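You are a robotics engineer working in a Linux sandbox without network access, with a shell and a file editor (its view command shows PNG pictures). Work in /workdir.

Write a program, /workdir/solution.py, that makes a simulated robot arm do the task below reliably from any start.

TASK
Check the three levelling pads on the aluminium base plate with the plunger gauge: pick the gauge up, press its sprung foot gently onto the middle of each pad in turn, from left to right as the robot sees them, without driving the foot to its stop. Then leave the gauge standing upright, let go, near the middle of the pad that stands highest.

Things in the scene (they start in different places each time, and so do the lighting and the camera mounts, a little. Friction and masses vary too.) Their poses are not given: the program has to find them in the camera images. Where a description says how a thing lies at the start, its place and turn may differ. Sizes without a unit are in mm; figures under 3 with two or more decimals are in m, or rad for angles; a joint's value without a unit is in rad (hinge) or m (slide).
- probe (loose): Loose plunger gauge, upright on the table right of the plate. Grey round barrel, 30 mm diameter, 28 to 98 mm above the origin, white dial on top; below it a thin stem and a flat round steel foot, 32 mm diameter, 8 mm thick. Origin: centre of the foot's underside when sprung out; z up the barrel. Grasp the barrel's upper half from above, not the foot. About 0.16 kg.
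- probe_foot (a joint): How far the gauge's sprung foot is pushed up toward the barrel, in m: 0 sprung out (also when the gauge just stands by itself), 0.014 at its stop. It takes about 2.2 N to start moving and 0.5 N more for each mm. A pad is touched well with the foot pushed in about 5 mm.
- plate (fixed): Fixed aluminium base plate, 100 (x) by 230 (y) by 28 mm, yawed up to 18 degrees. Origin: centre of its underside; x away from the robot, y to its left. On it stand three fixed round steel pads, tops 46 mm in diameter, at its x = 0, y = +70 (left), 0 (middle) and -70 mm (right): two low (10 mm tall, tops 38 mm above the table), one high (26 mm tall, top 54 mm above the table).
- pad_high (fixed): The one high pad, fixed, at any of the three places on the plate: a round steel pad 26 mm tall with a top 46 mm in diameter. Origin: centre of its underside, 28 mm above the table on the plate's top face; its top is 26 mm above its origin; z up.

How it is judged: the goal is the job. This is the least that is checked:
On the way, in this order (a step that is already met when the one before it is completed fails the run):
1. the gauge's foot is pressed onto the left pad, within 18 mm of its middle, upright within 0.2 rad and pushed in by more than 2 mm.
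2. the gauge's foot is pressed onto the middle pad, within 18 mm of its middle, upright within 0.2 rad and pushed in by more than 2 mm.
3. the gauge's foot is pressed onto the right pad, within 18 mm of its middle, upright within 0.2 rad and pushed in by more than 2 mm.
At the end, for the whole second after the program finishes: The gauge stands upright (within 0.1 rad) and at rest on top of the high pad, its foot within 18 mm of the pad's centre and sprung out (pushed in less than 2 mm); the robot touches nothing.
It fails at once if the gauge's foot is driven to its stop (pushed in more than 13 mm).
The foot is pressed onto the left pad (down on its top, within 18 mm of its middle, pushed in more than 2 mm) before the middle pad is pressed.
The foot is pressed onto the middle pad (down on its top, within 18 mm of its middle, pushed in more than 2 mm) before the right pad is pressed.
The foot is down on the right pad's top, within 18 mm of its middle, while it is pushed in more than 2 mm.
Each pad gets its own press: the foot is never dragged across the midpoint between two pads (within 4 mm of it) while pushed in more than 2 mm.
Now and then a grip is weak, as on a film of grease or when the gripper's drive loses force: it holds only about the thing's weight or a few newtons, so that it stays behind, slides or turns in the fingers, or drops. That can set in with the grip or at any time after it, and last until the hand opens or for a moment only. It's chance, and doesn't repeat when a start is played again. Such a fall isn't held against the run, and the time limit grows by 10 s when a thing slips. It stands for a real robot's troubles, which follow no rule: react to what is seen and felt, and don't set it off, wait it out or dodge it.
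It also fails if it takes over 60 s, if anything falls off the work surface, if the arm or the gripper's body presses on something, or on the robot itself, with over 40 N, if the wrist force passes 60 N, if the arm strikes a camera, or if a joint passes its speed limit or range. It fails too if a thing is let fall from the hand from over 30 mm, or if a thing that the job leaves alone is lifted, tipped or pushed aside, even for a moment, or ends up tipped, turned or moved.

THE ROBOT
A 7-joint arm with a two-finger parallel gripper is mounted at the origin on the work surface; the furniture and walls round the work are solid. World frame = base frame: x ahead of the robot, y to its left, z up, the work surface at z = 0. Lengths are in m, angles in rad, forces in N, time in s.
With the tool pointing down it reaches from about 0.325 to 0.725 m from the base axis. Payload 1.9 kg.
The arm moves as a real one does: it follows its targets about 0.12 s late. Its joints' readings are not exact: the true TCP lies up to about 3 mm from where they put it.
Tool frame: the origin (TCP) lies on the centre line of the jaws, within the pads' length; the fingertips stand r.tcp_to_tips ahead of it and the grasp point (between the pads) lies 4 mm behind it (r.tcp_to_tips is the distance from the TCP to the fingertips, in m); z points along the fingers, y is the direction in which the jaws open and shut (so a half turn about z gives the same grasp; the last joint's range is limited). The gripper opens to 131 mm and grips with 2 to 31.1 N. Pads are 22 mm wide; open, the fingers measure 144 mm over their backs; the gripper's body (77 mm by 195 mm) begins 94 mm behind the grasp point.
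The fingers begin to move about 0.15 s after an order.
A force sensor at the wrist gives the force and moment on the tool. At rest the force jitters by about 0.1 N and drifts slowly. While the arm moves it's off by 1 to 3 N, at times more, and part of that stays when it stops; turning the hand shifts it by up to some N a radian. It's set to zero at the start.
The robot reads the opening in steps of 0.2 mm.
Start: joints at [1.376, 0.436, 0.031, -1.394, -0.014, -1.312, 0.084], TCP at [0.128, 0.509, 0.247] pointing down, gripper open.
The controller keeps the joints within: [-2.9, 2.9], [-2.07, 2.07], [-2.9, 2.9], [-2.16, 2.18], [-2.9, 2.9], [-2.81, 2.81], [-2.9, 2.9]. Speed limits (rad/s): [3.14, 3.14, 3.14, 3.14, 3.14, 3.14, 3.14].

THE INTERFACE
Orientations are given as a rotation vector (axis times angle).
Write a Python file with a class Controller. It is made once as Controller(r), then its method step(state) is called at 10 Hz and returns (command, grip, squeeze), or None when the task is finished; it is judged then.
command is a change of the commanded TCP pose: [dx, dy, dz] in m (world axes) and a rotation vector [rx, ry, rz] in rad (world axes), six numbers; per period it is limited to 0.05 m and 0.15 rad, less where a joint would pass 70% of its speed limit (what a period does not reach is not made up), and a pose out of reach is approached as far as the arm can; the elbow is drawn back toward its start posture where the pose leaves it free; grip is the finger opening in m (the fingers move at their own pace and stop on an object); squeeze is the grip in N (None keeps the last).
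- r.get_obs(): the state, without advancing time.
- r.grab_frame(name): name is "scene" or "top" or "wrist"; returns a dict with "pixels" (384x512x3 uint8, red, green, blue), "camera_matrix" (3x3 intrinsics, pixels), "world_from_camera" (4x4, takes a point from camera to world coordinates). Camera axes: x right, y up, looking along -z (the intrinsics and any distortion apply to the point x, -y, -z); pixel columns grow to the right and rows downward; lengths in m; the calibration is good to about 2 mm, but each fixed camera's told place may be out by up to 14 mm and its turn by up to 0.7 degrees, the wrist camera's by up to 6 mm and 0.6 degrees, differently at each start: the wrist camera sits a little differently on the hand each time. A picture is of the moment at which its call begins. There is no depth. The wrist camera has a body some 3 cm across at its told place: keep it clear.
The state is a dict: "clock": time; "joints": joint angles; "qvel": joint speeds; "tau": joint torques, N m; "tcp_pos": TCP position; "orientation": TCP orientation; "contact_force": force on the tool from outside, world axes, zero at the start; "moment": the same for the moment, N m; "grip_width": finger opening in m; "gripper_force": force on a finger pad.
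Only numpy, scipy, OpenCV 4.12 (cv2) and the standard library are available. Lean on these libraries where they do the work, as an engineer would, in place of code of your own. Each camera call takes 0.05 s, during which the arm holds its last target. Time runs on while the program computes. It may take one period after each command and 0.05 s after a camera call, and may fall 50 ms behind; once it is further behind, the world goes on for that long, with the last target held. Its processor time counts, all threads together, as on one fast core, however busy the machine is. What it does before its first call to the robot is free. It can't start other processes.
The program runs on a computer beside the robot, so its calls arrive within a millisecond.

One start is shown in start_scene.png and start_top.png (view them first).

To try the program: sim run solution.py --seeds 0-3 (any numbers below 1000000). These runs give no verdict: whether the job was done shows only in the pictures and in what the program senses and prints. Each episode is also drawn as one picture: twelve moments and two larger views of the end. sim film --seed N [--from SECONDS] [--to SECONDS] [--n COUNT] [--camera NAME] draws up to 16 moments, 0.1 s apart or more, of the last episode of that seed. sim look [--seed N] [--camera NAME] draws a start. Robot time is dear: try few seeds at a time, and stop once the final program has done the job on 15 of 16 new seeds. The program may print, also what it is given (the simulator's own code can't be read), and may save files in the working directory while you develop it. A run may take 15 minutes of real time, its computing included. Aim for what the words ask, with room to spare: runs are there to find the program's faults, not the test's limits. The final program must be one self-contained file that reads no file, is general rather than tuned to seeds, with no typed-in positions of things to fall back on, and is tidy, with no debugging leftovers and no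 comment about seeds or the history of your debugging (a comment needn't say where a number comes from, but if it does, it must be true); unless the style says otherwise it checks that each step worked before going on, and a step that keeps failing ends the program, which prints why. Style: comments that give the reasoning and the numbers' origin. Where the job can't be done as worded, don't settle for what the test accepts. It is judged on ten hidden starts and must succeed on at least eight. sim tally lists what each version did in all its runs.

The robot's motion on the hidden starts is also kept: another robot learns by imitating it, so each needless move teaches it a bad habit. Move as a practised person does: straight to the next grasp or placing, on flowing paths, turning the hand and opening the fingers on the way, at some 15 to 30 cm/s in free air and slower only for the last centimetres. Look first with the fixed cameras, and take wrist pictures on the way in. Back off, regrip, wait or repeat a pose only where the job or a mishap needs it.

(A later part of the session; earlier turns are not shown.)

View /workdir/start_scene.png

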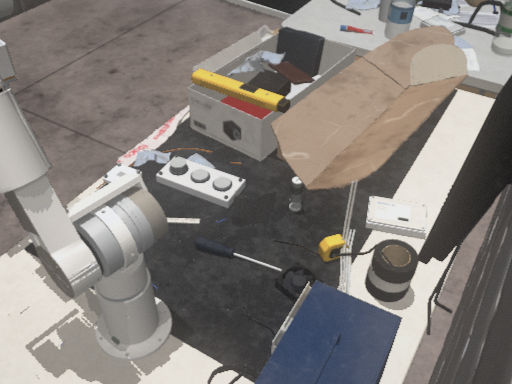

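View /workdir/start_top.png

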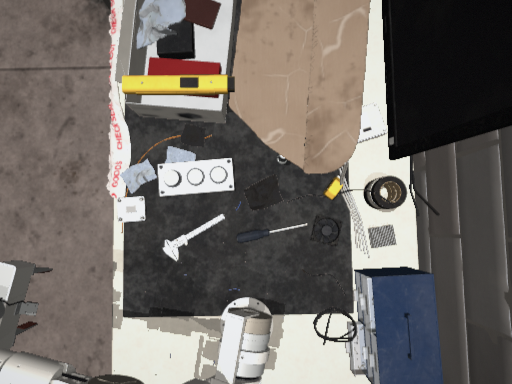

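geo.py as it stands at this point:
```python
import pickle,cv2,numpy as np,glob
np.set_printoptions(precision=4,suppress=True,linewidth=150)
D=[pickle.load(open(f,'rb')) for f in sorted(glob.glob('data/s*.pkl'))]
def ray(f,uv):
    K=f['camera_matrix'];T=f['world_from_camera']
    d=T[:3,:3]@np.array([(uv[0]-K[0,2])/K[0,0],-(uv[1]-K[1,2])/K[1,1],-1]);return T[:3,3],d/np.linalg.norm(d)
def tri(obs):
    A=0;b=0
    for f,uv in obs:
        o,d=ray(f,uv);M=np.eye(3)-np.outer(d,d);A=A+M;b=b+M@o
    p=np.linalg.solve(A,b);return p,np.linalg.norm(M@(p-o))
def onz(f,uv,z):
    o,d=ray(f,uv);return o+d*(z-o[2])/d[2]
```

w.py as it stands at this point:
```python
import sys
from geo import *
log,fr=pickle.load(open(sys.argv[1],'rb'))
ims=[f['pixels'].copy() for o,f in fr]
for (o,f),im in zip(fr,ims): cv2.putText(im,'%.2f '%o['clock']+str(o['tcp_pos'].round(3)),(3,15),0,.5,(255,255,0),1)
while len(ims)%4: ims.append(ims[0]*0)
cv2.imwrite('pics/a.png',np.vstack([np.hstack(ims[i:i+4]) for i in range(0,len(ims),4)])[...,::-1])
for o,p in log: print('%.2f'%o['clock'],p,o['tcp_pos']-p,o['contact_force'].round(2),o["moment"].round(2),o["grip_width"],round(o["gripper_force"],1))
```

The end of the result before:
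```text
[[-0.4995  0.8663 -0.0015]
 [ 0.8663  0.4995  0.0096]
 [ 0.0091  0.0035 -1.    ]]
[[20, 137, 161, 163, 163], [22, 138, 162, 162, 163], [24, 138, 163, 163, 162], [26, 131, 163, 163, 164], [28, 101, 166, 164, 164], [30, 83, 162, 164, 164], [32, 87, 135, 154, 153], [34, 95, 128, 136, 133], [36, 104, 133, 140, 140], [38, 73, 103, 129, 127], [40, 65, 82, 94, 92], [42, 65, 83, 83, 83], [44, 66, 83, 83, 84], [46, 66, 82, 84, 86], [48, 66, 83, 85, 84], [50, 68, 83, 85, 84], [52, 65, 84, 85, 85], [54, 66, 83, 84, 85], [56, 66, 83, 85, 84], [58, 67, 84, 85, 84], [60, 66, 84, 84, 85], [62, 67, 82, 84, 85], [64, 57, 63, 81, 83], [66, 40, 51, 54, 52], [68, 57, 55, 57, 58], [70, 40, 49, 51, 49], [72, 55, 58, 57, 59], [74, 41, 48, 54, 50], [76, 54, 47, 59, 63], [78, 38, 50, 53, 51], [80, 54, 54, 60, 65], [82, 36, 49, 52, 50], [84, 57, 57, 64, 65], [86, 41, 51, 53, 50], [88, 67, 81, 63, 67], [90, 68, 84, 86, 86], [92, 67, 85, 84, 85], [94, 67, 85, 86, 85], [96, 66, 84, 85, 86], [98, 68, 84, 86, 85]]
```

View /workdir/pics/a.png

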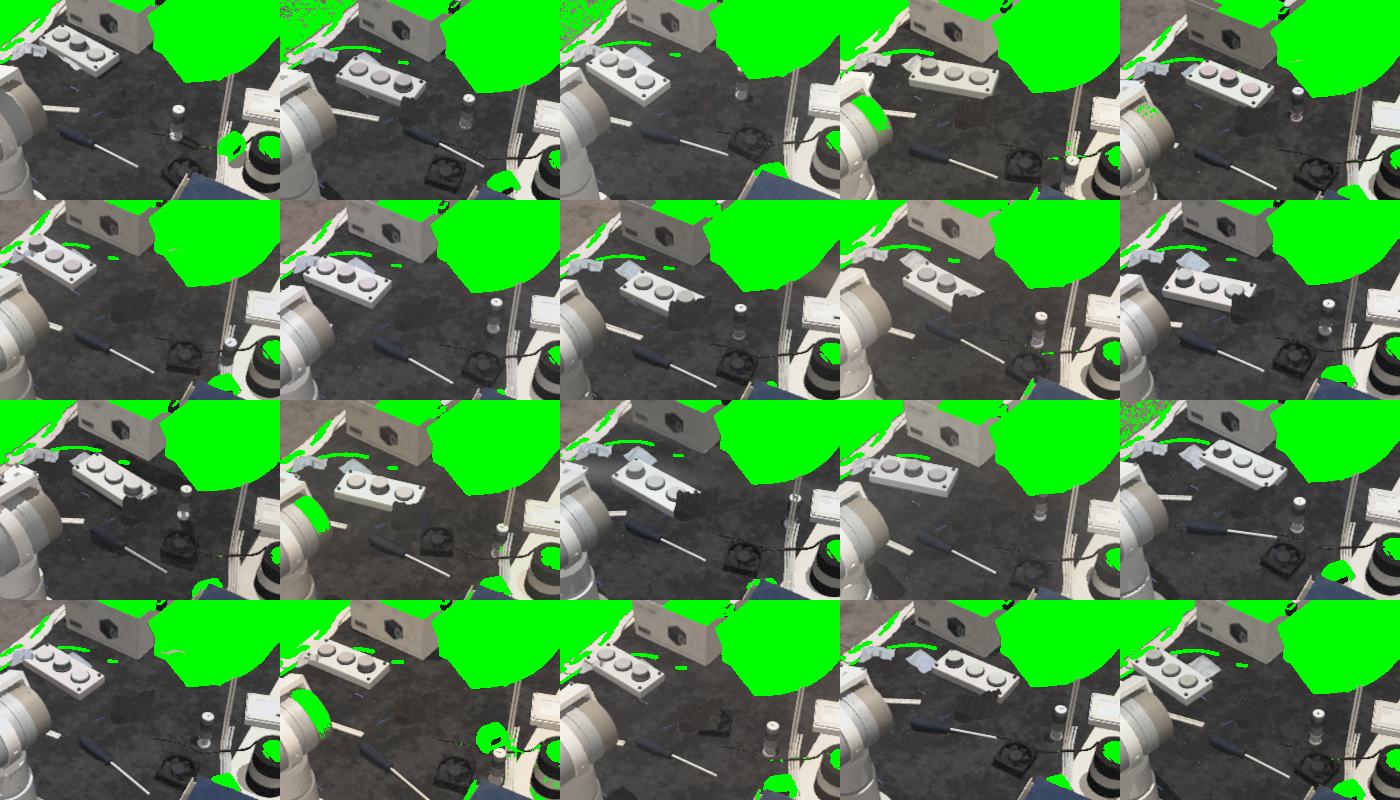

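```bash
cd /workdir; cat > solution.py <<'E'
"""Check three levelling pads with a plunger gauge and leave it on the high one.

Seeing: the known outlines of the plate, the gauge and the finger pads are projected
into a picture for many candidate poses, and every outline point votes on whether the
brightness steps the right way there. Hidden points abstain, so clutter in front of a
thing weakens its vote but does not move it.

Doing: the job is one generator that yields a command per period. Press depth comes
from geometry (the gauge stood on the table when it was gripped) and is guarded and
confirmed by the wrist force. The wrist camera watches for slips in the fingers.
"""
import cv2
import numpy as np
from scipy.interpolate import BSpline
from scipy.spatial.transform import Rotation, Slerp

cv2.setNumThreads(1)

DT = 0.1
UP = np.array([0.0, 0.0, 1.0])
START_HEIGHT = 0.247        # commanded at the start; the arm sags below it until it moves

# Plate and pads, from the task; the dark flange round each pad was measured in pictures.
PLATE_HALF = (0.050, 0.115)
PLATE_TOP, LOW_TOP, HIGH_TOP = 0.028, 0.038, 0.054
PAD_Y = (0.070, 0.0, -0.070)
PAD_NAMES = ("left", "middle", "right")
PAD_R, FLANGE_R = 0.023, 0.027

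# Gauge. Barrel and foot are from the task; the rest was measured in wrist pictures.
BARREL_R, FOOT_R, FOOT_TOP = 0.015, 0.016, 0.008
COLLAR_TOP, RIBS = 0.038, (0.0645, 0.0875)
DIAL_Z, DIAL_R, HUB_R = 0.100, 0.014, 0.0018
PRELOAD, SPRING = 2.2, 500.0    # N and N/m, from the task

GRIP_HEIGHT = 0.072         # TCP above the foot: the pads then cover the barrel's upper half
OPEN, WIDE = 0.075, 0.131
SQUEEZE = 25.0
PRESS_DEPTH = 0.0055        # 3.5 mm more than counts as a press, 7.5 mm short of the stop
HOVER = 0.006               # twice the TCP's error: the foot is sure to be in the air
CLEARANCE = 0.018           # of the foot over the pads that it passes

SPEED, ACCEL, CREEP = 0.28, 0.7, 0.025
TURN_RATE = 1.0             # rad/s, well under the 0.15 rad allowed per period
TRIES = 4


class Failure(Exception):
    """The job cannot go on; the message says why."""


class Dropped(Exception):
    """The gauge is no longer between the fingers."""


def unit(v):
    return v / np.linalg.norm(v, axis=-1, keepdims=True)


def heading(angle):
    return np.array([np.cos(angle), np.sin(angle), 0.0])


def azimuth(p):
    return np.arctan2(p[1], p[0])


def radius(p):
    return np.hypot(p[..., 0], p[..., 1])


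def pointing_down(yaw):
    """The hand upright, with its camera on the side that yaw points to."""
    return Rotation.from_euler("xz", [np.pi, yaw])


def grid(*axes):
    return np.stack(np.meshgrid(*axes, indexing="ij"), -1).reshape(-1, len(axes))


def span(half, step):
    return np.arange(-half, half + step / 2, step)


def flat_grid(half, step):
    return grid(span(half, step), span(half, step), [0.0])


# ---------------------------------------------------------------- outlines
# An outline has one row per point: place (3), direction across the edge (3), weight.
# A positive weight expects the brighter side behind the direction. A row without a
# direction stands for a patch: white if the weight is positive, else dark.

def points(places, across, weight):
    return np.column_stack([places, np.broadcast_to(across, places.shape),
                            np.full(len(places), weight)])


def line(a, b, across, count):
    return points(np.linspace(a, b, count), across, 1.0)


def spokes(a, b, count, half_angle=np.pi):
    """Unit vectors in the plane of a and b, spread to either side of a."""
    angles = half_angle * (2 * np.arange(count) + 1 - count) / count
    return np.outer(np.cos(angles), a) + np.outer(np.sin(angles), b)


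def plate_outline(centre, yaw, count=6):
    ex, ey = heading(yaw), heading(yaw + np.pi / 2)
    top = centre + PLATE_TOP * UP
    x, y = PLATE_HALF[0] * ex, PLATE_HALF[1] * ey
    return np.vstack([edge for k in (1, -1) for edge in (
        line(top + k * x - 0.9 * y, top + k * x + 0.9 * y, k * ex, 2 * count),
        line(top + k * y - 0.8 * x, top + k * y + 0.8 * x, k * ey, count))])


def pad_tops(centre, yaw, high):
    return [centre + y * heading(yaw + np.pi / 2) + (HIGH_TOP if i == high else LOW_TOP) * UP
            for i, y in enumerate(PAD_Y)]


def pads_outline(eye, centre, yaw, high):
    """The pads' bright tops and dark flanges, as far as they show from the eye."""
    out = spokes(heading(0), heading(np.pi / 2), 24)

    def off_centre(places, middle):
        """How far from middle the lines of sight through places cross its level."""
        rays = places - eye
        return radius(eye + rays * ((middle[2] - eye[2]) / rays[:, 2:]) - middle)

    parts = []
    for top in pad_tops(centre, yaw, high):
        base = np.array([top[0], top[1], PLATE_TOP])
        rim, flange = top + PAD_R * out, base + FLANGE_R * out
        facing = out @ (eye - top) > 0
        against_dark = facing | (off_centre(rim, base) < FLANGE_R - 0.001)
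        beside_top = off_centre(flange, top)
        in_sight = (beside_top > PAD_R + 0.001) & (facing | (beside_top < FLANGE_R + 0.004))
        parts += [points(rim, out, 1.0)[against_dark], points(flange, out, -1.0)[in_sight]]
    return np.vstack(parts)


def dial_outline(origin, axis, a, b):
    out, dial = spokes(a, b, 24), origin + DIAL_Z * axis
    return np.vstack([points(dial + DIAL_R * out, out, 1.0),
                      points(dial + 0.6 * DIAL_R * out[::3], 0.0, 1.0)])


def gauge_outline(eye, origin, axis=UP, close=True):
    """The side of the gauge that faces the eye; the dial's hub shows only from close by."""
    side = unit(np.cross(axis, eye - origin))
    front = np.cross(side, axis)
    arc, rim = spokes(front, side, 10, 1.1), spokes(front, side, 18, 2.0)
    parts = [dial_outline(origin, axis, front, side),
             points(origin + FOOT_TOP * axis + FOOT_R * rim, rim, 1.3)]
    for height, weight in ((COLLAR_TOP, 1.0), (RIBS[0], 1.0), (RIBS[1], -1.0)):
        parts.append(points(origin + height * axis + BARREL_R * arc, axis, weight))
    for height in (0.055, 0.075):
        parts.append(points(origin + height * axis + BARREL_R * arc[1::3], 0.0, -1.0))
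    if close:
        out = spokes(front, side, 8)
        parts.append(points(origin + (DIAL_Z + 0.001) * axis + HUB_R * out, out, -1.5))
    return np.vstack(parts)


def finger_outline(tcp, hand, width):
    """The tips of the red finger pads (sizes fitted to wrist pictures)."""
    half, tip, thick, length = 0.0095, 0.005, 0.003, 0.025
    parts = []
    for k in (1, -1):
        face, back = k * width / 2, k * (width / 2 + thick)
        parts += [line([-0.8 * half, face, tip], [0.8 * half, face, tip], [0, 0, 1], 8),
                  line([-half, face, tip - 0.002], [-half, face, tip - length], [-1, 0, 0], 8),
                  line([half, back, tip - 0.002], [half, back, tip - length], [1, k, 0], 8),
                  line([half, face + k * 0.001, tip], [half, back - k * 0.001, tip], [0, 0, 1], 2)]
    rows = np.vstack(parts)
    return np.column_stack([tcp + hand.apply(rows[:, :3]), hand.apply(rows[:, 3:6]), rows[:, 6]])


# ---------------------------------------------------------------- seeing

class View:
    """One picture and its camera, whose told place is corrected by shift."""

    WHITE = np.log(130 + 20)    # grey level between the barrel's and the dial's
    TINT = 0.17                 # log red/blue above which a pixel is not metal, mat or dial

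    def __init__(self, frame, shift=0.0):
        pose = frame["world_from_camera"]
        self.eye = pose[:3, 3] + shift
        self.matrix = frame["camera_matrix"] @ np.diag([1.0, -1.0, -1.0]) @ pose[:3, :3].T
        self.focal = frame["camera_matrix"][0, 0]
        # On a log scale an edge is as strong in shadow as in full light.
        self.colour = np.log(frame["pixels"].astype(np.float32) + 20)
        self.light = cv2.cvtColor(self.colour, cv2.COLOR_RGB2GRAY)
        self.hidden = cv2.blur(self.colour[..., 0] - self.colour[..., 2], (3, 3)) > self.TINT
        self.blurred = {}

    def project(self, places, offsets=np.zeros((1, 3))):
        """Pixel columns and rows of the places, one row of each for every offset."""
        a = ((places - self.eye) @ self.matrix.T).astype(np.float32)
        b = (offsets @ self.matrix.T).astype(np.float32)
        depth = np.maximum(b[:, 2:] + a[:, 2], 1e-3)
        return (b[:, :1] + a[:, 0]) / depth, (b[:, 1:2] + a[:, 1]) / depth

    def shows(self, place, margin):
        u, v = (c.item() for c in self.project(place[None]))
        rows, columns = self.light.shape
        return margin < u < columns - margin and margin < v < rows - margin

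    def vote(self, outline, offsets, slack, image=None):
        """Agreement (-1 to 1) of the picture with the outline moved by each offset.

        slack is how far (m) the outline may lie off an edge and still feel it.
        """
        places, across, weights = outline[:, :3], outline[:, 3:6], outline[:, 6]
        gap = max(1.0, round(2 * slack * self.focal / np.linalg.norm(places[0] - self.eye)) / 2)
        if image is None:
            if gap not in self.blurred:
                smooth = cv2.GaussianBlur(self.light, (0, 0), gap / 2)
                self.blurred[gap] = np.where(self.hidden, np.float32(np.nan), smooth)
            image = self.blurred[gap]
        du, dv = np.subtract(self.project(places + 1e-3 * across), self.project(places))[:, 0]
        scale = gap / np.maximum(np.hypot(du, dv), 1e-6)
        u, v = self.project(places, offsets)
        behind, ahead = (cv2.remap(image, u + k * scale * du, v + k * scale * dv,
                                   cv2.INTER_LINEAR, borderValue=np.nan) for k in (-1, 1))
        ahead[:, ~across.any(axis=1)] = self.WHITE
        step = np.nan_to_num(behind - ahead, copy=False)
        # Saturated, so that many fair edges outvote a few glaring ones.
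        return step / (np.abs(step) + 0.25) @ (weights / np.abs(weights).sum()).astype(np.float32)

    def search(self, outlines, offsets, slack):
        """The best vote, the index of its outline, and its offset."""
        votes = np.array([self.vote(outline, offsets, slack) for outline in outlines])
        i, j = np.unravel_index(votes.argmax(), votes.shape)
        return float(votes[i, j]), i, offsets[j]


def within_reach(step):
    """Places on the table ahead of the robot that the hand can stand over."""
    places = grid(np.arange(0.1, 0.7, step), span(0.6, step), [0.0])
    return places[(radius(places) > 0.34) & (radius(places) < 0.68)
                  & (places[:, 0] > 0.6 * np.abs(places[:, 1]))]


def find_plate(top):
    places, yaws = within_reach(0.008), np.radians(np.linspace(-18, 18, 7))
    middle = places.mean(axis=0)
    _, i, offset = top.search([plate_outline(middle, yaw, 4) for yaw in yaws],
                              places - middle, 0.006)
    return middle + offset, yaws[i]


def fit_plate(view, centre, yaw, reach):
    """Centre and yaw of the plate near a guess, and a vote for each pad being the high one."""
    def best(yaws, high, offsets, slack):
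        outlines = [np.vstack([plate_outline(centre, y), pads_outline(view.eye, centre, y, high)])
                    for y in yaws]
        vote, i, offset = view.search(outlines, offsets, slack)
        return vote, centre + offset, yaws[i]

    _, centre, yaw = best(yaw + span(0.04, 0.04), None, flat_grid(reach, 0.003), 0.002)
    fits = [best(yaw + span(0.02, 0.02), high, flat_grid(0.004, 0.001), 0.001) for high in range(3)]
    votes = np.array([fit[0] for fit in fits])
    return *fits[votes.argmax()][1:], votes


def find_standing_gauge(scene, top, places):
    """The best of the places. The top camera is often blind to the dial, so it only adds."""
    middle = places.mean(axis=0)
    votes = scene.vote(gauge_outline(scene.eye, middle, close=False), places - middle, 0.002)
    dial = top.vote(dial_outline(middle, UP, heading(0), heading(np.pi / 2)), places - middle, 0.004)
    votes = votes + 0.25 * np.maximum(dial - 0.25, 0.0)
    return float(votes.max()), places[votes.argmax()]


def fit_standing_gauge(view, guess, reach):
    for half, step in ((reach, 0.002), (0.002, 0.0005)):
        vote, _, offset = view.search([gauge_outline(view.eye, guess)],
                                      flat_grid(half, step), max(step, 0.001))
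        guess = guess + offset
    return vote, guess


def wrist_camera_error(view, state):
    """Where the wrist camera really is, less its told place, in the tool frame."""
    hand = Rotation.from_rotvec(state["orientation"])
    outline = finger_outline(state["tcp_pos"], hand, state["grip_width"])
    redness = cv2.GaussianBlur(view.colour[..., 0] - view.colour[..., 1], (0, 0), 1.0)
    errors = grid(*[span(0.008, 0.001)] * 3)
    return errors[view.vote(outline, -hand.apply(errors), 0.001, redness).argmax()]


class Hold:
    """How the gauge sits in the hand: it can slide and turn, but only in the jaws' plane."""

    def __init__(self, point=np.zeros(3), tilt=0.0):
        self.point = point      # of the gauge's axis at GRIP_HEIGHT, in the tool frame
        self.tilt = tilt        # about the tool's y
        self.turn = Rotation.from_rotvec([0.0, tilt, 0.0])
        self.axis = self.turn.apply(-UP)
        self.foot = point - GRIP_HEIGHT * self.axis

    def refit(self, view, tcp, hand):
        """The hold that the picture shows, and its vote."""
        def best(hold, tilts, xs, zs, slack):
            holds = [Hold(hold.point, hold.tilt + tilt) for tilt in tilts]
            outlines = [gauge_outline(view.eye, tcp + hand.apply(h.foot), hand.apply(h.axis))
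                        for h in holds]
            vote, i, offset = view.search(outlines, hand.apply(grid(xs, [0.0], zs)), slack)
            return vote, Hold(hold.point + hand.inv().apply(offset), holds[i].tilt)

        _, rough = best(self, span(0.6, 0.06), span(0.014, 0.002),
                        np.arange(-0.014, 0.031, 0.002), 0.001)
        return best(rough, span(0.04, 0.02), span(0.002, 0.0005), span(0.004, 0.001), 0.0005)


# ---------------------------------------------------------------- moving

def plan(controls, speed, end_speed, turn):
    """Positions, one per period, along the smooth curve that the control points frame.

    Also returns the share of the way done at each. The pace is limited in bends, over
    the last 15 mm, and so that the hand has time to turn through the given angle.
    """
    degree = min(2, len(controls) - 1)
    inner = np.linspace(0, 1, len(controls) - degree + 1)
    curve = BSpline(np.r_[[0] * degree, inner, [1] * degree], np.array(controls), degree)
    dense = curve(np.linspace(0, 1, 400))
    way = np.r_[0, np.cumsum(np.linalg.norm(np.diff(dense, axis=0), axis=1) + 1e-9)]
    s = np.linspace(0, way[-1], 200)
    path = np.column_stack([np.interp(s, way, c) for c in dense.T])
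    bend = np.linalg.norm(np.gradient(np.gradient(path, s, axis=0), s, axis=0), axis=1)
    limit = np.minimum(speed, np.sqrt(ACCEL / (bend + 1e-6)))
    limit = np.minimum(limit, TURN_RATE * s[-1] / (turn + 1e-6))
    limit = np.minimum(limit, np.where(s[-1] - s < 0.015, 0.07, speed))
    limit[0], limit[-1] = 0.0, min(end_speed, limit[-1])
    pace = np.sqrt((limit ** 2 + 2 * ACCEL * np.abs(s[:, None] - s)).min(axis=1))
    time = np.r_[0, np.cumsum(2 * np.diff(s) / (pace[1:] + pace[:-1]))]
    ticks = np.linspace(0, time[-1], max(1, int(np.ceil(time[-1] / DT))) + 1)[1:]
    return (np.column_stack([np.interp(ticks, time, c) for c in path.T]),
            np.interp(ticks, time, s) / s[-1])


class Controller:
    def __init__(self, r):
        self.r = r
        self.state = r.get_obs()
        self.target = np.r_[self.state["tcp_pos"][:2], START_HEIGHT]
        self.yaw = azimuth(self.hand.apply([1.0, 0.0, 0.0]))
        self.attitude = pointing_down(self.yaw)
        self.grip = WIDE
        self.hold = None        # a Hold while the gauge is in the hand
        self.slipped = False
        self.forces = []        # upward force on the tool, one per period
        self.job = self.run()

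    def step(self, state):
        self.state = state
        self.forces.append(state["contact_force"][2])
        try:
            return next(self.job), self.grip, SQUEEZE
        except StopIteration:
            return None
        except Failure as why:
            print("Gave up:", why)
            return None

    @property
    def tcp(self):
        return self.state["tcp_pos"]

    @property
    def hand(self):
        return Rotation.from_rotvec(self.state["orientation"])

    # ---- motion

    def command(self, position, attitude=None):
        """One period toward a pose."""
        if self.hold and self.state["grip_width"] < 2 * BARREL_R - 0.006:
            raise Dropped
        attitude = self.attitude if attitude is None else attitude
        change = np.r_[position - self.target, (attitude * self.attitude.inv()).as_rotvec()]
        self.target, self.attitude = position, attitude
        yield change

    def rest(self, periods):
        for _ in range(periods):
            yield from self.command(self.target)

    def travel(self, via, goal, attitude=None, watch=None, end_speed=0.0, speed=SPEED):
        """Flow past the via points to goal(), which may shift as watch() learns more.

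        watch(share) is called every period and ends the move by returning True.
        """
        attitude = self.attitude if attitude is None else attitude
        planned, shift = goal(), np.zeros(3)
        turn = (attitude * self.attitude.inv()).magnitude()
        path, shares = plan([self.target, *via, planned], speed, end_speed, 1.9 * turn)
        slerp = Slerp([0, 1], Rotation.concatenate([self.attitude, attitude]))
        for k, (position, share) in enumerate(zip(path, shares)):
            if watch and watch(share):
                return
            shift = shift + (goal() - planned - shift) / min(4, len(path) - k)
            turned = min(1.0, share / 0.8)      # the turn is over before the final descent
            yield from self.command(position + shift, slerp(turned ** 2 * (3 - 2 * turned)))

    def open_hand(self):
        self.hold, self.slipped, self.grip = None, False, OPEN
        for _ in range(10):
            yield from self.rest(1)
            if self.state["grip_width"] > 0.045:
                return
        raise Failure("the hand does not open")

    def close_hand(self):
        """Close the fingers; True if the barrel is between them."""
        self.grip = 0.0
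        for _ in range(15):
            before = self.state["grip_width"]
            yield from self.rest(1)
            width = self.state["grip_width"]
            if width < 0.04 and (self.state["gripper_force"] > 0.8 * SQUEEZE or before - width < 0.0005):
                break
        return abs(self.state["grip_width"] - 2 * BARREL_R) < 0.003

    # ---- looking

    def wrist_view(self):
        return View(self.r.grab_frame("wrist"), self.hand.apply(self.camera_error))

    def survey(self):
        """Find the plate and the gauge with the fixed cameras."""
        self.top, self.scene = View(self.r.grab_frame("top")), View(self.r.grab_frame("scene"))
        self.camera_error = wrist_camera_error(View(self.r.grab_frame("wrist")), self.state)
        from_top, yaw, top_votes = fit_plate(self.top, *find_plate(self.top), 0.009)
        from_scene, _, scene_votes = fit_plate(self.scene, from_top, yaw, 0.048)
        if top_votes.max() < 0.25:
            raise Failure("the plate is not to be seen")
        self.plate_seen_at = {"top": from_top, "scene": from_scene}
        self.high_votes = top_votes + scene_votes
        self.plate_fits = []
        self.set_plate((from_top + from_scene) / 2, yaw)
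        for name, view in (("top", self.top), ("scene", self.scene)):
            view.eye = view.eye + self.plate - self.plate_seen_at[name]
        places = within_reach(0.003)
        right_of_plate = places[:, 1] < self.plate[1] - PLATE_HALF[1] - FOOT_R
        vote, self.gauge = find_standing_gauge(self.scene, self.top, places[right_of_plate])
        if vote < 0.1:
            raise Failure("the gauge is not to be seen")
        self.gauge_vote = 0.0

    def set_plate(self, centre, yaw):
        self.plate, self.plate_yaw = centre, yaw
        self.high = int(self.high_votes.argmax())
        self.pads = pad_tops(centre, yaw, self.high)

    def look_at_plate(self, view):
        centre, yaw, votes = fit_plate(view, self.plate, self.plate_yaw, 0.036)
        if votes.max() < 0.25:
            return
        self.high_votes += votes
        self.plate_fits.append([*centre, yaw])
        *centre, yaw = np.mean(self.plate_fits, axis=0)
        if not self.gauge_vote:
            # The fixed cameras misplace the gauge by about as much as the plate.
            self.gauge = self.gauge + centre - self.plate
        self.set_plate(np.array(centre), yaw)

    def look_at_gauge(self, view):
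        vote, place = fit_standing_gauge(view, self.gauge, 0.008 if self.gauge_vote > 0.3 else 0.024)
        # Later pictures are from nearer, and are preferred unless they show much less.
        if vote > max(0.15, 0.75 * self.gauge_vote):
            self.gauge, self.gauge_vote = place, vote

    def look_at_hold(self):
        vote, seen = self.hold.refit(self.wrist_view(), self.tcp, self.hand)
        if vote < 0.25:
            return
        if abs(seen.point[2] - self.hold.point[2]) > 0.004 or abs(seen.tilt - self.hold.tilt) > 0.07:
            self.hold, self.slipped = seen, True
        else:
            # Small changes along the line of sight are noise: keep the height from the grip.
            self.hold = Hold(np.r_[seen.point[0], self.hold.point[1:]], self.hold.tilt)

    # ---- the job

    def run(self):
        self.survey()
        yield from self.reach_for_gauge()
        yield from self.take(self.gauge)
        to_press = [0, 1, 2]
        for _ in range(TRIES):
            try:
                while to_press:
                    yield from self.check_pad(to_press[0])
                    to_press.pop(0)
                yield from self.leave_on_high_pad()
                return
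            except Dropped:
                yield from self.recover()
        raise Failure("the gauge keeps getting lost")

    def reach_for_gauge(self):
        """One swing over the plate and down round the barrel, with pictures on the way."""
        # The hand comes in at a modest radius and reaches out last, camera trailing, so
        # that it sees in under anything that hangs over the gauge. 2.6 rad from the
        # arm's own heading is as far as the last joint turns with room to spare.
        outward = np.arcsin(np.clip((radius(self.gauge) - 0.41) / 0.14, 0.0, 1.0))
        coming_from = azimuth(self.gauge) + np.pi / 2 + outward
        self.yaw = azimuth(self.gauge) + np.clip(np.pi / 2 + outward, 2.2, 2.6)
        via = [(radius(self.plate) - 0.03) * heading(azimuth(self.plate) + 0.2) + 0.23 * UP,
               self.gauge + 0.15 * heading(coming_from) + 0.15 * UP,
               self.gauge + 0.04 * heading(coming_from) + 0.15 * UP,
               self.gauge + 0.145 * UP,
               self.gauge + 0.10 * UP]
        due = 0.0

        def watch(_):
            nonlocal due
            ahead_of_plate = self.tcp[1] - self.plate[1]
            to_gauge = radius(self.tcp - self.gauge)
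            over_plate = -0.10 < ahead_of_plate < 0.04 and len(self.plate_fits) < 2
            near_gauge = to_gauge < 0.18 and self.tcp[2] > 0.125
            if to_gauge < 0.06:
                self.grip = OPEN
            if self.state["clock"] >= due and (over_plate or near_gauge):
                view = self.wrist_view()
                if over_plate:
                    self.look_at_plate(view)
                if near_gauge:
                    self.look_at_gauge(view)
                due = self.state["clock"] + 0.3
            return False

        yield from self.travel(via, lambda: self.gauge + GRIP_HEIGHT * UP,
                               pointing_down(self.yaw), watch)

    def take(self, foot):
        """Grip the gauge, which stands between the open fingers with its foot at foot."""
        if not (yield from self.close_hand()):
            raise Failure("missed")
        self.target = self.tcp.copy()   # at rest, so this sheds any error in the commands' sum
        self.hold = Hold(np.array([0.0, 0.0, self.tcp[2] - foot[2] - GRIP_HEIGHT]))
        self.look_at_hold()

    def upright(self):
        """The hand's attitude that holds the gauge upright."""
        return pointing_down(self.yaw) * self.hold.turn.inv()

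    def tcp_for(self, foot):
        return foot - self.upright().apply(self.hold.foot)

    def foot(self):
        """Where the foot would be if it were sprung out."""
        return self.tcp + self.hand.apply(self.hold.foot)

    def carry_to(self, pad):
        """Up, over and down until the foot hovers above the pad."""
        start, end = self.foot(), self.pads[pad]
        passed = [top[2] for top in self.pads
                  if min(start[1], end[1]) - 0.03 < top[1] < max(start[1], end[1]) + 0.03]
        far = radius(end - start) > 0.16
        level = (HIGH_TOP + 0.01 if far else max(passed)) + CLEARANCE
        lead = min(0.04, radius(end - start) / 2) * unit((end - start) * [1, 1, 0])
        first, last = np.r_[start[:2], level], np.r_[end[:2], level]
        via = [first - (level - start[2]) * 0.6 * UP, first, (first + last) / 2, last]
        if far:
            via[2:3] = [first + lead, last - lead]
        due = self.state["clock"] + 0.5

        def watch(_):
            nonlocal due
            if self.state["clock"] >= due:
                self.look_at_hold()
                due = self.state["clock"] + 0.7
            return False

        yield from self.travel([self.tcp_for(p) for p in via],
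                               lambda: self.tcp_for(end + HOVER * UP), self.upright(), watch, CREEP)

    def lower(self, pad, depth):
        """Creep down until the foot is depth in. Returns the force read in the air."""
        top = self.pads[pad]
        free = np.median(self.forces[-4:])
        while True:
            left = self.target[2] - self.tcp_for(top - depth * UP)[2]
            felt = (self.forces[-1] - free - PRELOAD) / SPRING
            to_come = self.tcp[2] - self.target[2]
            # The force reads up to 1 N (2 mm) off, so it only overrules a clear excess.
            if left < 1e-4 or (felt > 0.0 and felt + to_come > max(depth, 0.003) + 0.002):
                return free
            if self.foot()[2] > top[2] + 0.004 and felt < -0.002:
                free = np.median(self.forces[-5:])
            yield from self.command(self.target - min(left, CREEP * DT) * UP)

    def check_pad(self, pad):
        yield from self.carry_to(pad)
        for _ in range(TRIES):
            free = yield from self.lower(pad, PRESS_DEPTH)
            yield from self.rest(3)
            felt = (np.mean(self.forces[-2:]) - free - PRELOAD) / SPRING
            self.look_at_hold()
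            self.note(pad, felt, free)
            return
        raise Failure(f"the {PAD_NAMES[pad]} pad cannot be pressed")

    def note(self, *a):
        pass

    def leave_on_high_pad(self):
        top = self.pads[self.high]
        if radius(self.foot() - top) > PAD_R:
            yield from self.carry_to(self.high)
            yield from self.lower(self.high, 0.0005)
        else:
            yield from self.travel([], lambda: self.tcp_for(top - 0.0005 * UP))
        yield from self.open_hand()
        clear = self.target + 0.06 * UP
        yield from self.travel([], lambda: clear)

    def recover(self):
        raise Failure("dropped")
        yield
E
cat > t6.py <<'E'
from geo import *;import solution as S,time
class Rb:
    def __init__(s,d): s.d=d
    def get_obs(s): return s.d['obs']
    def grab_frame(s,n): return s.d[n]
for i,d in enumerate(D):
    c=S.Controller(Rb(d));t=time.process_time();c.survey();t=time.process_time()-t
    P=S.within_reach(.003);P=P[P[:,1]<c.plate[1]-.131];v,g=S.find_standing_gauge(c.scene,c.top,P);v2,g2=S.find_standing_gauge(c.scene,c.top,P[S.radius(P-g)>.03])
    print(i,'%.2fs'%t,c.plate[:2],c.high_votes.round(2),c.camera_error*1e3,g[:2],'%.2f'%v,g2[:2],'%.2f'%v2)
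E
python3 t6.py
```

```text
0 0.16s [0.54  0.217] [1.03 1.2  1.04] [ 4. -1. -2.] [ 0.388 -0.183] 0.76 [ 0.475 -0.324] 0.28
1 0.34s [0.4565 0.109 ] [0.98 0.97 1.13] [ 0. -1.  2.] [ 0.451 -0.156] 0.65 [ 0.466 -0.333] 0.34
2 0.35s [0.4305 0.176 ] [0.95 1.09 0.92] [ 4. -2.  1.] [ 0.511 -0.132] 0.38 [ 0.463 -0.336] 0.32
3 0.32s [0.5065 0.0935] [1.1  0.94 0.95] [3. 3. 1.] [ 0.325 -0.318] 0.50 [ 0.457 -0.321] 0.32
4 0.34s [0.502 0.092] [0.99 1.18 0.97] [-4. -2. -3.] [ 0.484 -0.12 ] 0.65 [ 0.46  -0.441] 0.35
5 0.42s [0.4615 0.2475] [1.07 0.89 0.89] [-1. -1. -5.] [ 0.358 -0.318] 0.52 [ 0.451 -0.438] 0.31
6 0.38s [0.4485 0.2005] [0.95 1.12 0.94] [ 1. -2.  4.] [ 0.487 -0.225] 0.60 [ 0.46  -0.441] 0.28
7 0.33s [0.446  0.0535] [0.87 0.86 1.  ] [1. 1. 1.] [ 0.418 -0.18 ] 0.68 [ 0.454 -0.327] 0.34
8 0.40s [0.4525 0.0655] [0.69 0.8  0.74] [ 4.  3. -3.] [ 0.412 -0.225] 0.66 [ 0.463 -0.327] 0.34
9 0.33s [0.4335 0.1015] [1.17 0.98 1.  ] [ 0. -3.  1.] [ 0.451 -0.225] 0.63 [ 0.466 -0.324] 0.33
10 0.36s [0.459  0.0815] [1.04 1.02 1.17] [ 5. -3. -3.] [ 0.454 -0.135] 0.71 [ 0.445 -0.33 ] 0.35
11 0.35s [0.464 0.076] [0.99 1.15 0.99] [1. 1. 1.] [ 0.427 -0.288] 0.59 [ 0.472 -0.336] 0.33
12 0.33s [0.422 0.09 ] [1.02 0.86 0.88] [-2.  0.  4.] [ 0.493 -0.264] 0.44 [ 0.484 -0.336] 0.30
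13 0.32s [0.483 0.208] [0.93 1.08 0.93] [ 3. -2.  0.] [ 0.517 -0.168] 0.31 [ 0.46  -0.318] 0.30
14 0.36s [0.5425 0.065 ] [1.15 0.96 0.97] [ 0. -4.  2.] [ 0.418 -0.168] 0.74 [ 0.469 -0.327] 0.33
15 0.45s [0.4565 0.207 ] [0.92 1.12 0.91] [0. 5. 3.] [ 0.409 -0.246] 0.66 [ 0.454 -0.33 ] 0.34
16 0.46s [0.481 0.242] [0.92 0.92 1.08] [-4.  0.  3.] [ 0.319 -0.294] 0.51 [ 0.46  -0.321] 0.32
17 0.43s [0.483 0.249] [0.84 0.86 1.05] [ 3. -1.  3.] [ 0.409 -0.24 ] 0.60 [ 0.463 -0.33 ] 0.30
18 0.36s [0.5245 0.03  ] [1.22 1.03 1.03] [3. 0. 3.] [ 0.439 -0.258] 0.64 [ 0.466 -0.333] 0.35
19 0.41s [0.414 0.259] [1.04 0.86 0.84] [ 1.  3. -1.] [ 0.421 -0.189] 0.72 [ 0.46  -0.315] 0.32
20 0.41s [0.5365 0.176 ] [0.97 0.98 1.11] [-2. -1.  1.] [ 0.424 -0.195] 0.71 [ 0.496 -0.336] 0.31
21 0.39s [0.437 0.136] [0.92 1.06 0.9 ] [ 0. -1.  2.] [ 0.409 -0.207] 0.74 [ 0.466 -0.342] 0.35
22 0.33s [0.4655 0.0125] [0.91 1.08 0.98] [ 2. -2. -2.] [ 0.397 -0.21 ] 0.71 [ 0.448 -0.33 ] 0.30
23 0.33s [0.516  0.0835] [0.99 1.   1.14] [ 2. -1.  4.] [ 0.424 -0.156] 0.74 [ 0.46  -0.336] 0.34
24 0.33s [0.482 0.076] [0.94 0.93 1.1 ] [5. 1. 1.] [ 0.364 -0.204] 0.77 [ 0.445 -0.315] 0.34
25 0.44s [0.517  0.1505] [0.95 1.07 0.95] [3. 3. 0.] [ 0.358 -0.327] 0.53 [ 0.445 -0.339] 0.34
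26 0.45s [0.4715 0.2415] [1.13 0.93 0.94] [-4.  4. -2.] [ 0.436 -0.318] 0.35 [ 0.439 -0.414] 0.29
27 0.39s [0.5035 0.0895] [1.19 1.   1.  ] [ 0. -4. -3.] [ 0.481 -0.087] 0.74 [ 0.466 -0.327] 0.32
28 0.40s [0.41  0.206] [1.11 0.92 0.92] [ 3. -1. -2.] [ 0.343 -0.27 ] 0.76 [ 0.46  -0.336] 0.32
29 0.35s [0.459 0.151] [0.93 0.92 1.09] [ 4. -1.  2.] [ 0.412 -0.255] 0.68 [ 0.469 -0.339] 0.29
30 0.35s [0.474 0.096] [1.03 1.03 1.18] [-3.  2. -3.] [ 0.478 -0.144] 0.40 [ 0.451 -0.315] 0.32
31 0.33s [0.5195 0.1415] [1.05 1.04 1.2 ] [-3. -5.  0.] [ 0.433 -0.147] 0.70 [ 0.484 -0.327] 0.33
```

```bash
cd /workdir; cat > t7.py <<'E'
from geo import *;import solution as S,itertools
class Rb:
    def __init__(s,d): s.d=d
    def get_obs(s): return s.d['obs']
    def grab_frame(s,n): return s.d[n]
def raw(v,o,off,gap=1.):
    img=np.where(v.hidden,np.float32(np.nan),cv2.GaussianBlur(v.light,(0,0),gap/2))
    du,dv=np.subtract(v.project(o[:,:3]+1e-3*o[:,3:6]),v.project(o[:,:3]))[:,0];sc=gap/np.maximum(np.hypot(du,dv),1e-6);u,w=v.project(o[:,:3],off)
    a,b=(cv2.remap(img,u+k*sc*du,w+k*sc*dv,cv2.INTER_LINEAR,borderValue=np.nan) for k in(-1,1));b[:,~o[:,3:6].any(1)]=v.WHITE
    d=a-b;return d/(abs(d)+.25)*np.sign(o[:,6]).astype('f4')
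data=[]
for i,d in enumerate(D):
    c=S.Controller(Rb(d));c.survey();P=S.within_reach(.003);P=P[P[:,1]<c.plate[1]-.131];m=P.mean(0)
    o=S.gauge_outline(c.scene.eye,m,close=False);out=S.spokes(S.heading(0),S.heading(np.pi/2),8)
    o=np.vstack([o,S.points(m+.1*S.UP+.004*out,out,-1.)])
    r=raw(c.scene,o,P-m);t=c.top.vote(S.dial_outline(m,S.UP,S.heading(0),S.heading(np.pi/2)),P-m,.004)
    data.append((r,t,S.radius(P-c.gauge)))
G=dict(dial=slice(0,24),dp=slice(24,32),foot=slice(32,50),col=slice(50,60),ribs=slice(60,80),bp=slice(80,86),hub=slice(86,94))
res=[]
for doubt,pen,hub,foot,ribs in itertools.product((0,.15,.25),(0,1),(0,1.5),(1.3,2),(1,2)):
    W=np.ones(94,'f4');W[G['hub']]=hub;W[G['foot']]=foot;W[G['ribs']]=ribs;W/=W.sum();M=[]
    for r,t,dist in data:
        x=r-doubt
        if pen:
            for k in('dp','bp'): x[:,G[k]]=2*np.minimum(r[:,G[k]],0)
        s=np.nan_to_num(x)@W+.25*np.maximum(t-.25,0);M.append(s[dist<.008].max()-s[dist>.03].max())
    M=np.array(M);res.append((M.min(),doubt,pen,hub,foot,ribs,np.argsort(M)[:5],np.sort(M)[:5]))
for r in sorted(res,key=lambda r:-r[0])[:14]: print(r)
E
python3 t7.py
```

```text
(np.float32(0.07925913), 0.15, 0, 1.5, 1.3, 2, array([26, 13,  2, 12, 30]), array([0.0793, 0.0901, 0.1046, 0.1182, 0.1208], dtype=float32))
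(np.float32(0.06902951), 0, 1, 1.5, 1.3, 2, array([13,  2, 26, 30, 12]), array([0.069 , 0.0797, 0.0873, 0.1059, 0.1432], dtype=float32))
(np.float32(0.06687507), 0, 1, 1.5, 1.3, 1, array([13, 26,  2, 30, 12]), array([0.0669, 0.0671, 0.0877, 0.1001, 0.185 ], dtype=float32))
(np.float32(0.06259875), 0.15, 0, 1.5, 1.3, 1, array([26, 13,  2, 30, 12]), array([0.0626, 0.0804, 0.113 , 0.1207, 0.1477], dtype=float32))
(np.float32(0.05932495), 0, 0, 1.5, 2, 2, array([13, 26,  2, 30, 12]), array([0.0593, 0.0637, 0.0683, 0.0959, 0.1225], dtype=float32))
(np.float32(0.057489976), 0, 1, 0, 1.3, 2, array([26, 13,  2, 12, 30]), array([0.0575, 0.0732, 0.0861, 0.1035, 0.1165], dtype=float32))
(np.float32(0.053450562), 0.15, 1, 1.5, 1.3, 2, array([26, 13,  2, 12, 30]), array([0.0535, 0.1177, 0.1235, 0.1315, 0.1387], dtype=float32))
(np.float32(0.044980343), 0.25, 0, 1.5, 1.3, 2, array([26, 13, 12, 30,  2]), array([0.045 , 0.1002, 0.1018, 0.1268, 0.127 ], dtype=float32))
(np.float32(0.03940445), 0.15, 0, 0, 1.3, 2, array([26, 12, 13,  2, 30]), array([0.0394, 0.0801, 0.0802, 0.0975, 0.1169], dtype=float32))
(np.float32(0.031787813), 0, 0, 1.5, 1.3, 2, array([13,  2, 30, 26, 12]), array([0.0318, 0.0523, 0.0807, 0.0942, 0.1352], dtype=float32))
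(np.float32(0.031754076), 0, 0, 0, 1.3, 2, array([13,  2, 30, 26, 12]), array([0.0318, 0.0558, 0.0886, 0.0923, 0.0986], dtype=float32))
(np.float32(0.030912936), 0, 1, 1.5, 2, 2, array([26, 13,  2, 30, 12]), array([0.0309, 0.0931, 0.0931, 0.1187, 0.1313], dtype=float32))
(np.float32(0.02804768), 0, 0, 0, 2, 2, array([26, 13,  2, 12, 30]), array([0.028 , 0.0529, 0.0729, 0.0867, 0.1044], dtype=float32))
(np.float32(0.0277479), 0.15, 1, 1.5, 1.3, 1, array([26, 13,  2, 12, 30]), array([0.0277, 0.0883, 0.1355, 0.1364, 0.1393], dtype=float32))
```

```bash
cd /workdir; python3 - <<'E'
s=open('solution.py').read()
def rep(a,b):
    global s
    assert s.count(a)==1,a
    s=s.replace(a,b)
rep('''    """The side of the gauge that faces the eye; the dial's hub shows only from close by."""''','''    """The side of the gauge that faces the eye."""''')
rep("axis=UP, close=True)","axis=UP)");rep("middle, close=False)","middle)")
rep("(RIBS[0], 1.0), (RIBS[1], -1.0)","(RIBS[0], 2.0), (RIBS[1], -2.0)")
rep('''    if close:
        out = spokes(front, side, 8)
        parts.append(points(origin + (DIAL_Z + 0.001) * axis + HUB_R * out, out, -1.5))
''','''    # From afar the dial's hub and needle blur into a spot some 4 mm in radius.
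    hub = HUB_R if np.linalg.norm(eye - origin) < 0.6 else 0.004
    out = spokes(front, side, 8)
    parts.append(points(origin + (DIAL_Z + 0.001) * axis + hub * out, out, -1.5))
''')
rep('''        step = np.nan_to_num(behind - ahead, copy=False)
        # Saturated, so that many fair edges outvote a few glaring ones.
        return step / (np.abs(step) + 0.25) @ (weights / np.abs(weights).sum()).astype(np.float32)
''','''        step = (behind - ahead) * np.sign(weights).astype(np.float32)
        # Saturated, so that many fair edges outvote a few glaring ones. A point that is
        # in plain sight and shows no edge counts a little against; a hidden one does not.
        votes = np.nan_to_num(step / (np.abs(step) + 0.25) - 0.15, copy=False)
        return votes @ (np.abs(weights) / np.abs(weights).sum()).astype(np.float32)
''')
rep("dial - 0.25","dial - 0.1");rep("top_votes.max() < 0.25","top_votes.max() < 0.12");rep("if votes.max() < 0.25","if votes.max() < 0.15")
rep("if vote < 0.1:","if vote < 0.05:");rep("max(0.15, 0.75","max(0.08, 0.75");rep("if vote < 0.25:","if vote < 0.15:");rep("self.gauge_vote > 0.3","self.gauge_vote > 0.2")
open('solution.py','w').write(s)
E
cat > dev_tail.py <<'E'

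import pickle as _pk, time as _tm
np.set_printoptions(precision=4, suppress=True, linewidth=160)
_Base = Controller
class _R:
    def __init__(s, r, c): s.r=r; s.c=c; s.tcp_to_tips=r.tcp_to_tips
    def get_obs(s): return s.r.get_obs()
    def grab_frame(s, n):
        o=s.r.get_obs(); f=s.r.grab_frame(n); s.c._fr.append((o,f,n)); return f
_refit=Hold.refit
def _rf(s,*a):
    v,h=_refit(s,*a); print('   hold %.2f'%v,(h.point*1e3).round(1),'%.2f'%h.tilt); return v,h
Hold.refit=_rf
_fsg=fit_standing_gauge
def fit_standing_gauge(v,g,r):
    a=_fsg(v,g,r); print('   gauge %.2f'%a[0],a[1],((a[1]-g)*1e3).round(1)[:2],'eye',v.eye.round(2)); return a
_fp=fit_plate
def fit_plate(*a):
    r=_fp(*a); print('   plate',r[0][:2],'%.2f'%r[1],r[2].round(2)); return r
class Controller(_Base):
    def __init__(s, r):
        s._fr=[]; s._log=[]; super().__init__(_R(r,s))
    def note(s,*a): print('%.1f'%s.state['clock'],*a)
    def step(s, st):
        t=_tm.process_time(); out=super().step(st); t=_tm.process_time()-t
        if t>.1 and s._log: print('slow',st['clock'],t)
        s._log.append((st,s.target.copy()))
        if out is None:
            s.r.grab_frame('wrist')
            tag='%05d'%int(abs(s._fr[0][1]['world_from_camera'][0,3])*1e7%1e5)
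            print('tag',tag,'err',s.camera_error*1e3,'high',s.high); _pk.dump((s._log,s._fr,s.camera_error),open('data/r%s.pkl'%tag,'wb'))
        return out
E
cat > w.py <<'E'
import sys
from geo import *
log,fr,_=pickle.load(open('data/r%s.pkl'%sys.argv[1],'rb'))
fr=fr[3:]
if len(sys.argv)>2: fr=[f for f in fr if float(sys.argv[2])<=f[0]['clock']<=float(sys.argv[3])]
ims=[f['pixels'].copy() for o,f,n in fr]
for (o,f,n),im in zip(fr,ims): cv2.putText(im,'%.2f '%o['clock']+str(o['tcp_pos'].round(3)),(3,18),0,.65,(255,255,0),2)
while len(ims)%5: ims.append(ims[0]*0)
cv2.imwrite('pics/a.png',cv2.resize(np.vstack([np.hstack(ims[i:i+5]) for i in range(0,len(ims),5)]),None,fx=.7,fy=.7,interpolation=cv2.INTER_AREA)[...,::-1])
if len(sys.argv)>2:
  for o,p in log:
    if float(sys.argv[2])<=o['clock']<=float(sys.argv[3]): print('%.2f'%o['clock'],p,o['tcp_pos'],o['contact_force'].round(1),round(o['grip_width'],4),round(o['gripper_force'],1))
E
python3 t6.py | awk '{print $1,$(NF-3),$NF}' | tr '\n' ';'; cat solution.py dev_tail.py > dev.py; sim run dev.py --seeds 6,12,13
```

```text
0 [ 0.13;1 0.463 0.17;2 [ 0.13;3 [ 0.13;4 [ 0.20;5 [ 0.16;6 [ 0.16;7 [ 0.15;8 [ 0.14;9 [ 0.16;10 0.445 0.17;11 [ 0.12;12 [ 0.14;13 [ 0.11;14 [ 0.15;15 [ 0.13;16 [ 0.14;17 [ 0.11;18 [ 0.16;19 [ 0.16;20 [ 0.16;21 [ 0.15;22 [ 0.11;23 [ 0.18;24 [ 0.16;25 [ 0.15;26 [ 0.13;27 [ 0.14;28 [ 0.12;29 0.448 0.12;30 [ 0.11;31 [ 0.16;seed 6: ran (16.97 s, 0.07 s of it while the program computed)
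  peaks (forces smoothed over 0.04 s; joint_speed as a share of its limit): {'wrist_N': 2.59, 'joint_speed': 0.37}
  printed:
       plate [0.442 0.189] 0.00 [0.33 0.37 0.32]
       plate [0.455 0.212] 0.00 [0.32 0.46 0.32]
       plate [0.4425 0.1925] 0.00 [0.31 0.44 0.3 ]
       plate [0.4415 0.1935] 0.00 [0.3  0.41 0.28]
       gauge 0.10 [ 0.478 -0.223  0.   ] [-2.5  9.5] eye [0.37 0.   0.33]
       gauge 0.13 [ 0.4785 -0.224   0.    ] [ 0.5 -1. ] eye [ 0.39 -0.07  0.32]
       gauge 0.02 [ 0.4545 -0.212   0.    ] [-24.  12.] eye [ 0.44 -0.13  0.31]
       hold 0.01 [ 8.5  0.  -6.8] 0.52
       hold 0.01 [11.  -0.  26.2] 0.56
       hold 0.36 [-1.5 -0.   3.2] -0.00
       hold 0.37 [-1.5 -0.   3.2] -0.00
       hold 0.20 [-2.5 -0.   5.2] -0.00
       hold 0.16 [-1.5 -0.   5.2] 0.08
    9.0 0 0.0018530927608225714 -1.141834226301621
       hold 0.20 [-1.5 -0.   4.2] 0.06
       hold 0.18 [-2.  -0.   5.2] 0.06
    11.0 1 -0.003194217078034368 -1.5333259423243504
       hold 0.18 [-1.5 -0.   4.2] 0.06
       hold 0.27 [-1.5 -0.   2.2] -0.02
    13.1 2 -0.005800094093673188 -0.9299207920375621
       hold 0.26 [-1.5 -0.   2.2] -0.02
    tag 70341 err [ 1. -2.  4.] high 1
seed 12: ran (17.03 s, 0.08 s of it while the program computed)
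  peaks (forces smoothed over 0.04 s; joint_speed as a share of its limit): {'wrist_N': 3.26, 'joint_speed': 0.38}
  printed:
       plate [0.422 0.098] -0.12 [0.37 0.33 0.32]
       plate [0.422 0.082] -0.10 [0.35 0.22 0.26]
       plate [0.418 0.087] -0.10 [0.47 0.33 0.32]
       plate [0.418 0.087] -0.10 [0.46 0.29 0.29]
       gauge 0.08 [ 0.489 -0.265  0.   ] [0. 5.] eye [ 0.35 -0.06  0.33]
       gauge 0.07 [ 0.4895 -0.265   0.    ] [0.5 0. ] eye [ 0.38 -0.13  0.32]
       gauge 0.00 [ 0.463 -0.291  0.   ] [-26. -26.] eye [ 0.43 -0.17  0.31]
       gauge 0.00 [ 0.463 -0.291  0.   ] [-26. -26.] eye [ 0.47 -0.19  0.3 ]
       hold 0.00 [-16.   -0.  -18.8] -0.64
       hold 0.00 [-13.   -0.  -12.8] -0.54
       hold 0.30 [-3.5 -0.   3.2] 0.02
       hold 0.27 [-3.5 -0.   1.2] -0.02
       hold 0.19 [-3.5 -0.   3.2] 0.02
    8.9 0 0.0070045466937969664 -2.2538509446666626
       hold 0.18 [-3.5 -0.   4.2] 0.06
       hold 0.18 [-3.5 -0.   4.2] 0.06
    11.0 1 0.003068693589696176 -2.2387311312748954
       hold 0.19 [-3.   0.   3.2] 0.04
       hold 0.20 [-3.5 -0.   3.2] 0.06
    12.9 2 0.001064931985248058 -1.446618864355726
       hold 0.21 [-3.5 -0.   3.2] 0.06
       hold 0.18 [-3.5 -0.   4.2] 0.06
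    tag 31662 err [-2.  0.  4.] high 0
seed 13: ran (16.23 s, 0.08 s of it while the program computed)
  peaks (forces smoothed over 0.04 s; joint_speed as a share of its limit): {'wrist_N': 3.53, 'joint_speed': 0.3}
  printed:
       plate [0.548 0.069] -0.06 [0.37 0.32 0.33]
       plate [0.537 0.061] -0.06 [0.49 0.34 0.34]
       plate [0.5335 0.061 ] -0.06 [0.43 0.3  0.29]
       plate [0.5335 0.062 ] -0.06 [0.41 0.27 0.27]
       gauge 0.42 [ 0.4115 -0.169   0.    ] [2.5 2.5] eye [0.42 0.02 0.32]
       gauge 0.44 [ 0.4115 -0.1695  0.    ] [ 0.  -0.5] eye [ 0.42 -0.06  0.32]
       hold 0.38 [-1.   0.   1.3] 0.02
       hold 0.38 [-1.   0.   1.3] 0.02
       hold 0.37 [-1.5  0.   2.3] 0.02
       hold 0.10 [-1.5  0.   3.3] 0.04
       hold 0.11 [0.  0.  3.3] 0.10
    8.1 0 0.006027173911953857 -1.595548550623958
       hold 0.10 [-1.5 -0.   2.3] 0.02
       hold 0.12 [ 0.  -0.   3.3] 0.10
    10.2 1 0.006159701434031989 -1.7251717740988746
       hold 0.12 [-1.  -0.   2.3] 0.02
       hold 0.18 [-1.   0.   1.3] 0.02
    12.1 2 0.0052497448443373515 -1.5956809727429637
       hold 0.16 [-1.   0.   1.3] 0.02
       hold 0.10 [-1.   0.   2.3] 0.02
    tag 64339 err [ 0. -4.  2.] high 0
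seed 6 drawn, picture: /workdir/pics/film_37_6.png
seed 12 drawn, picture: /workdir/pics/film_37_12.png
seed 13 drawn, picture: /workdir/pics/film_37_13.png
3 run
```

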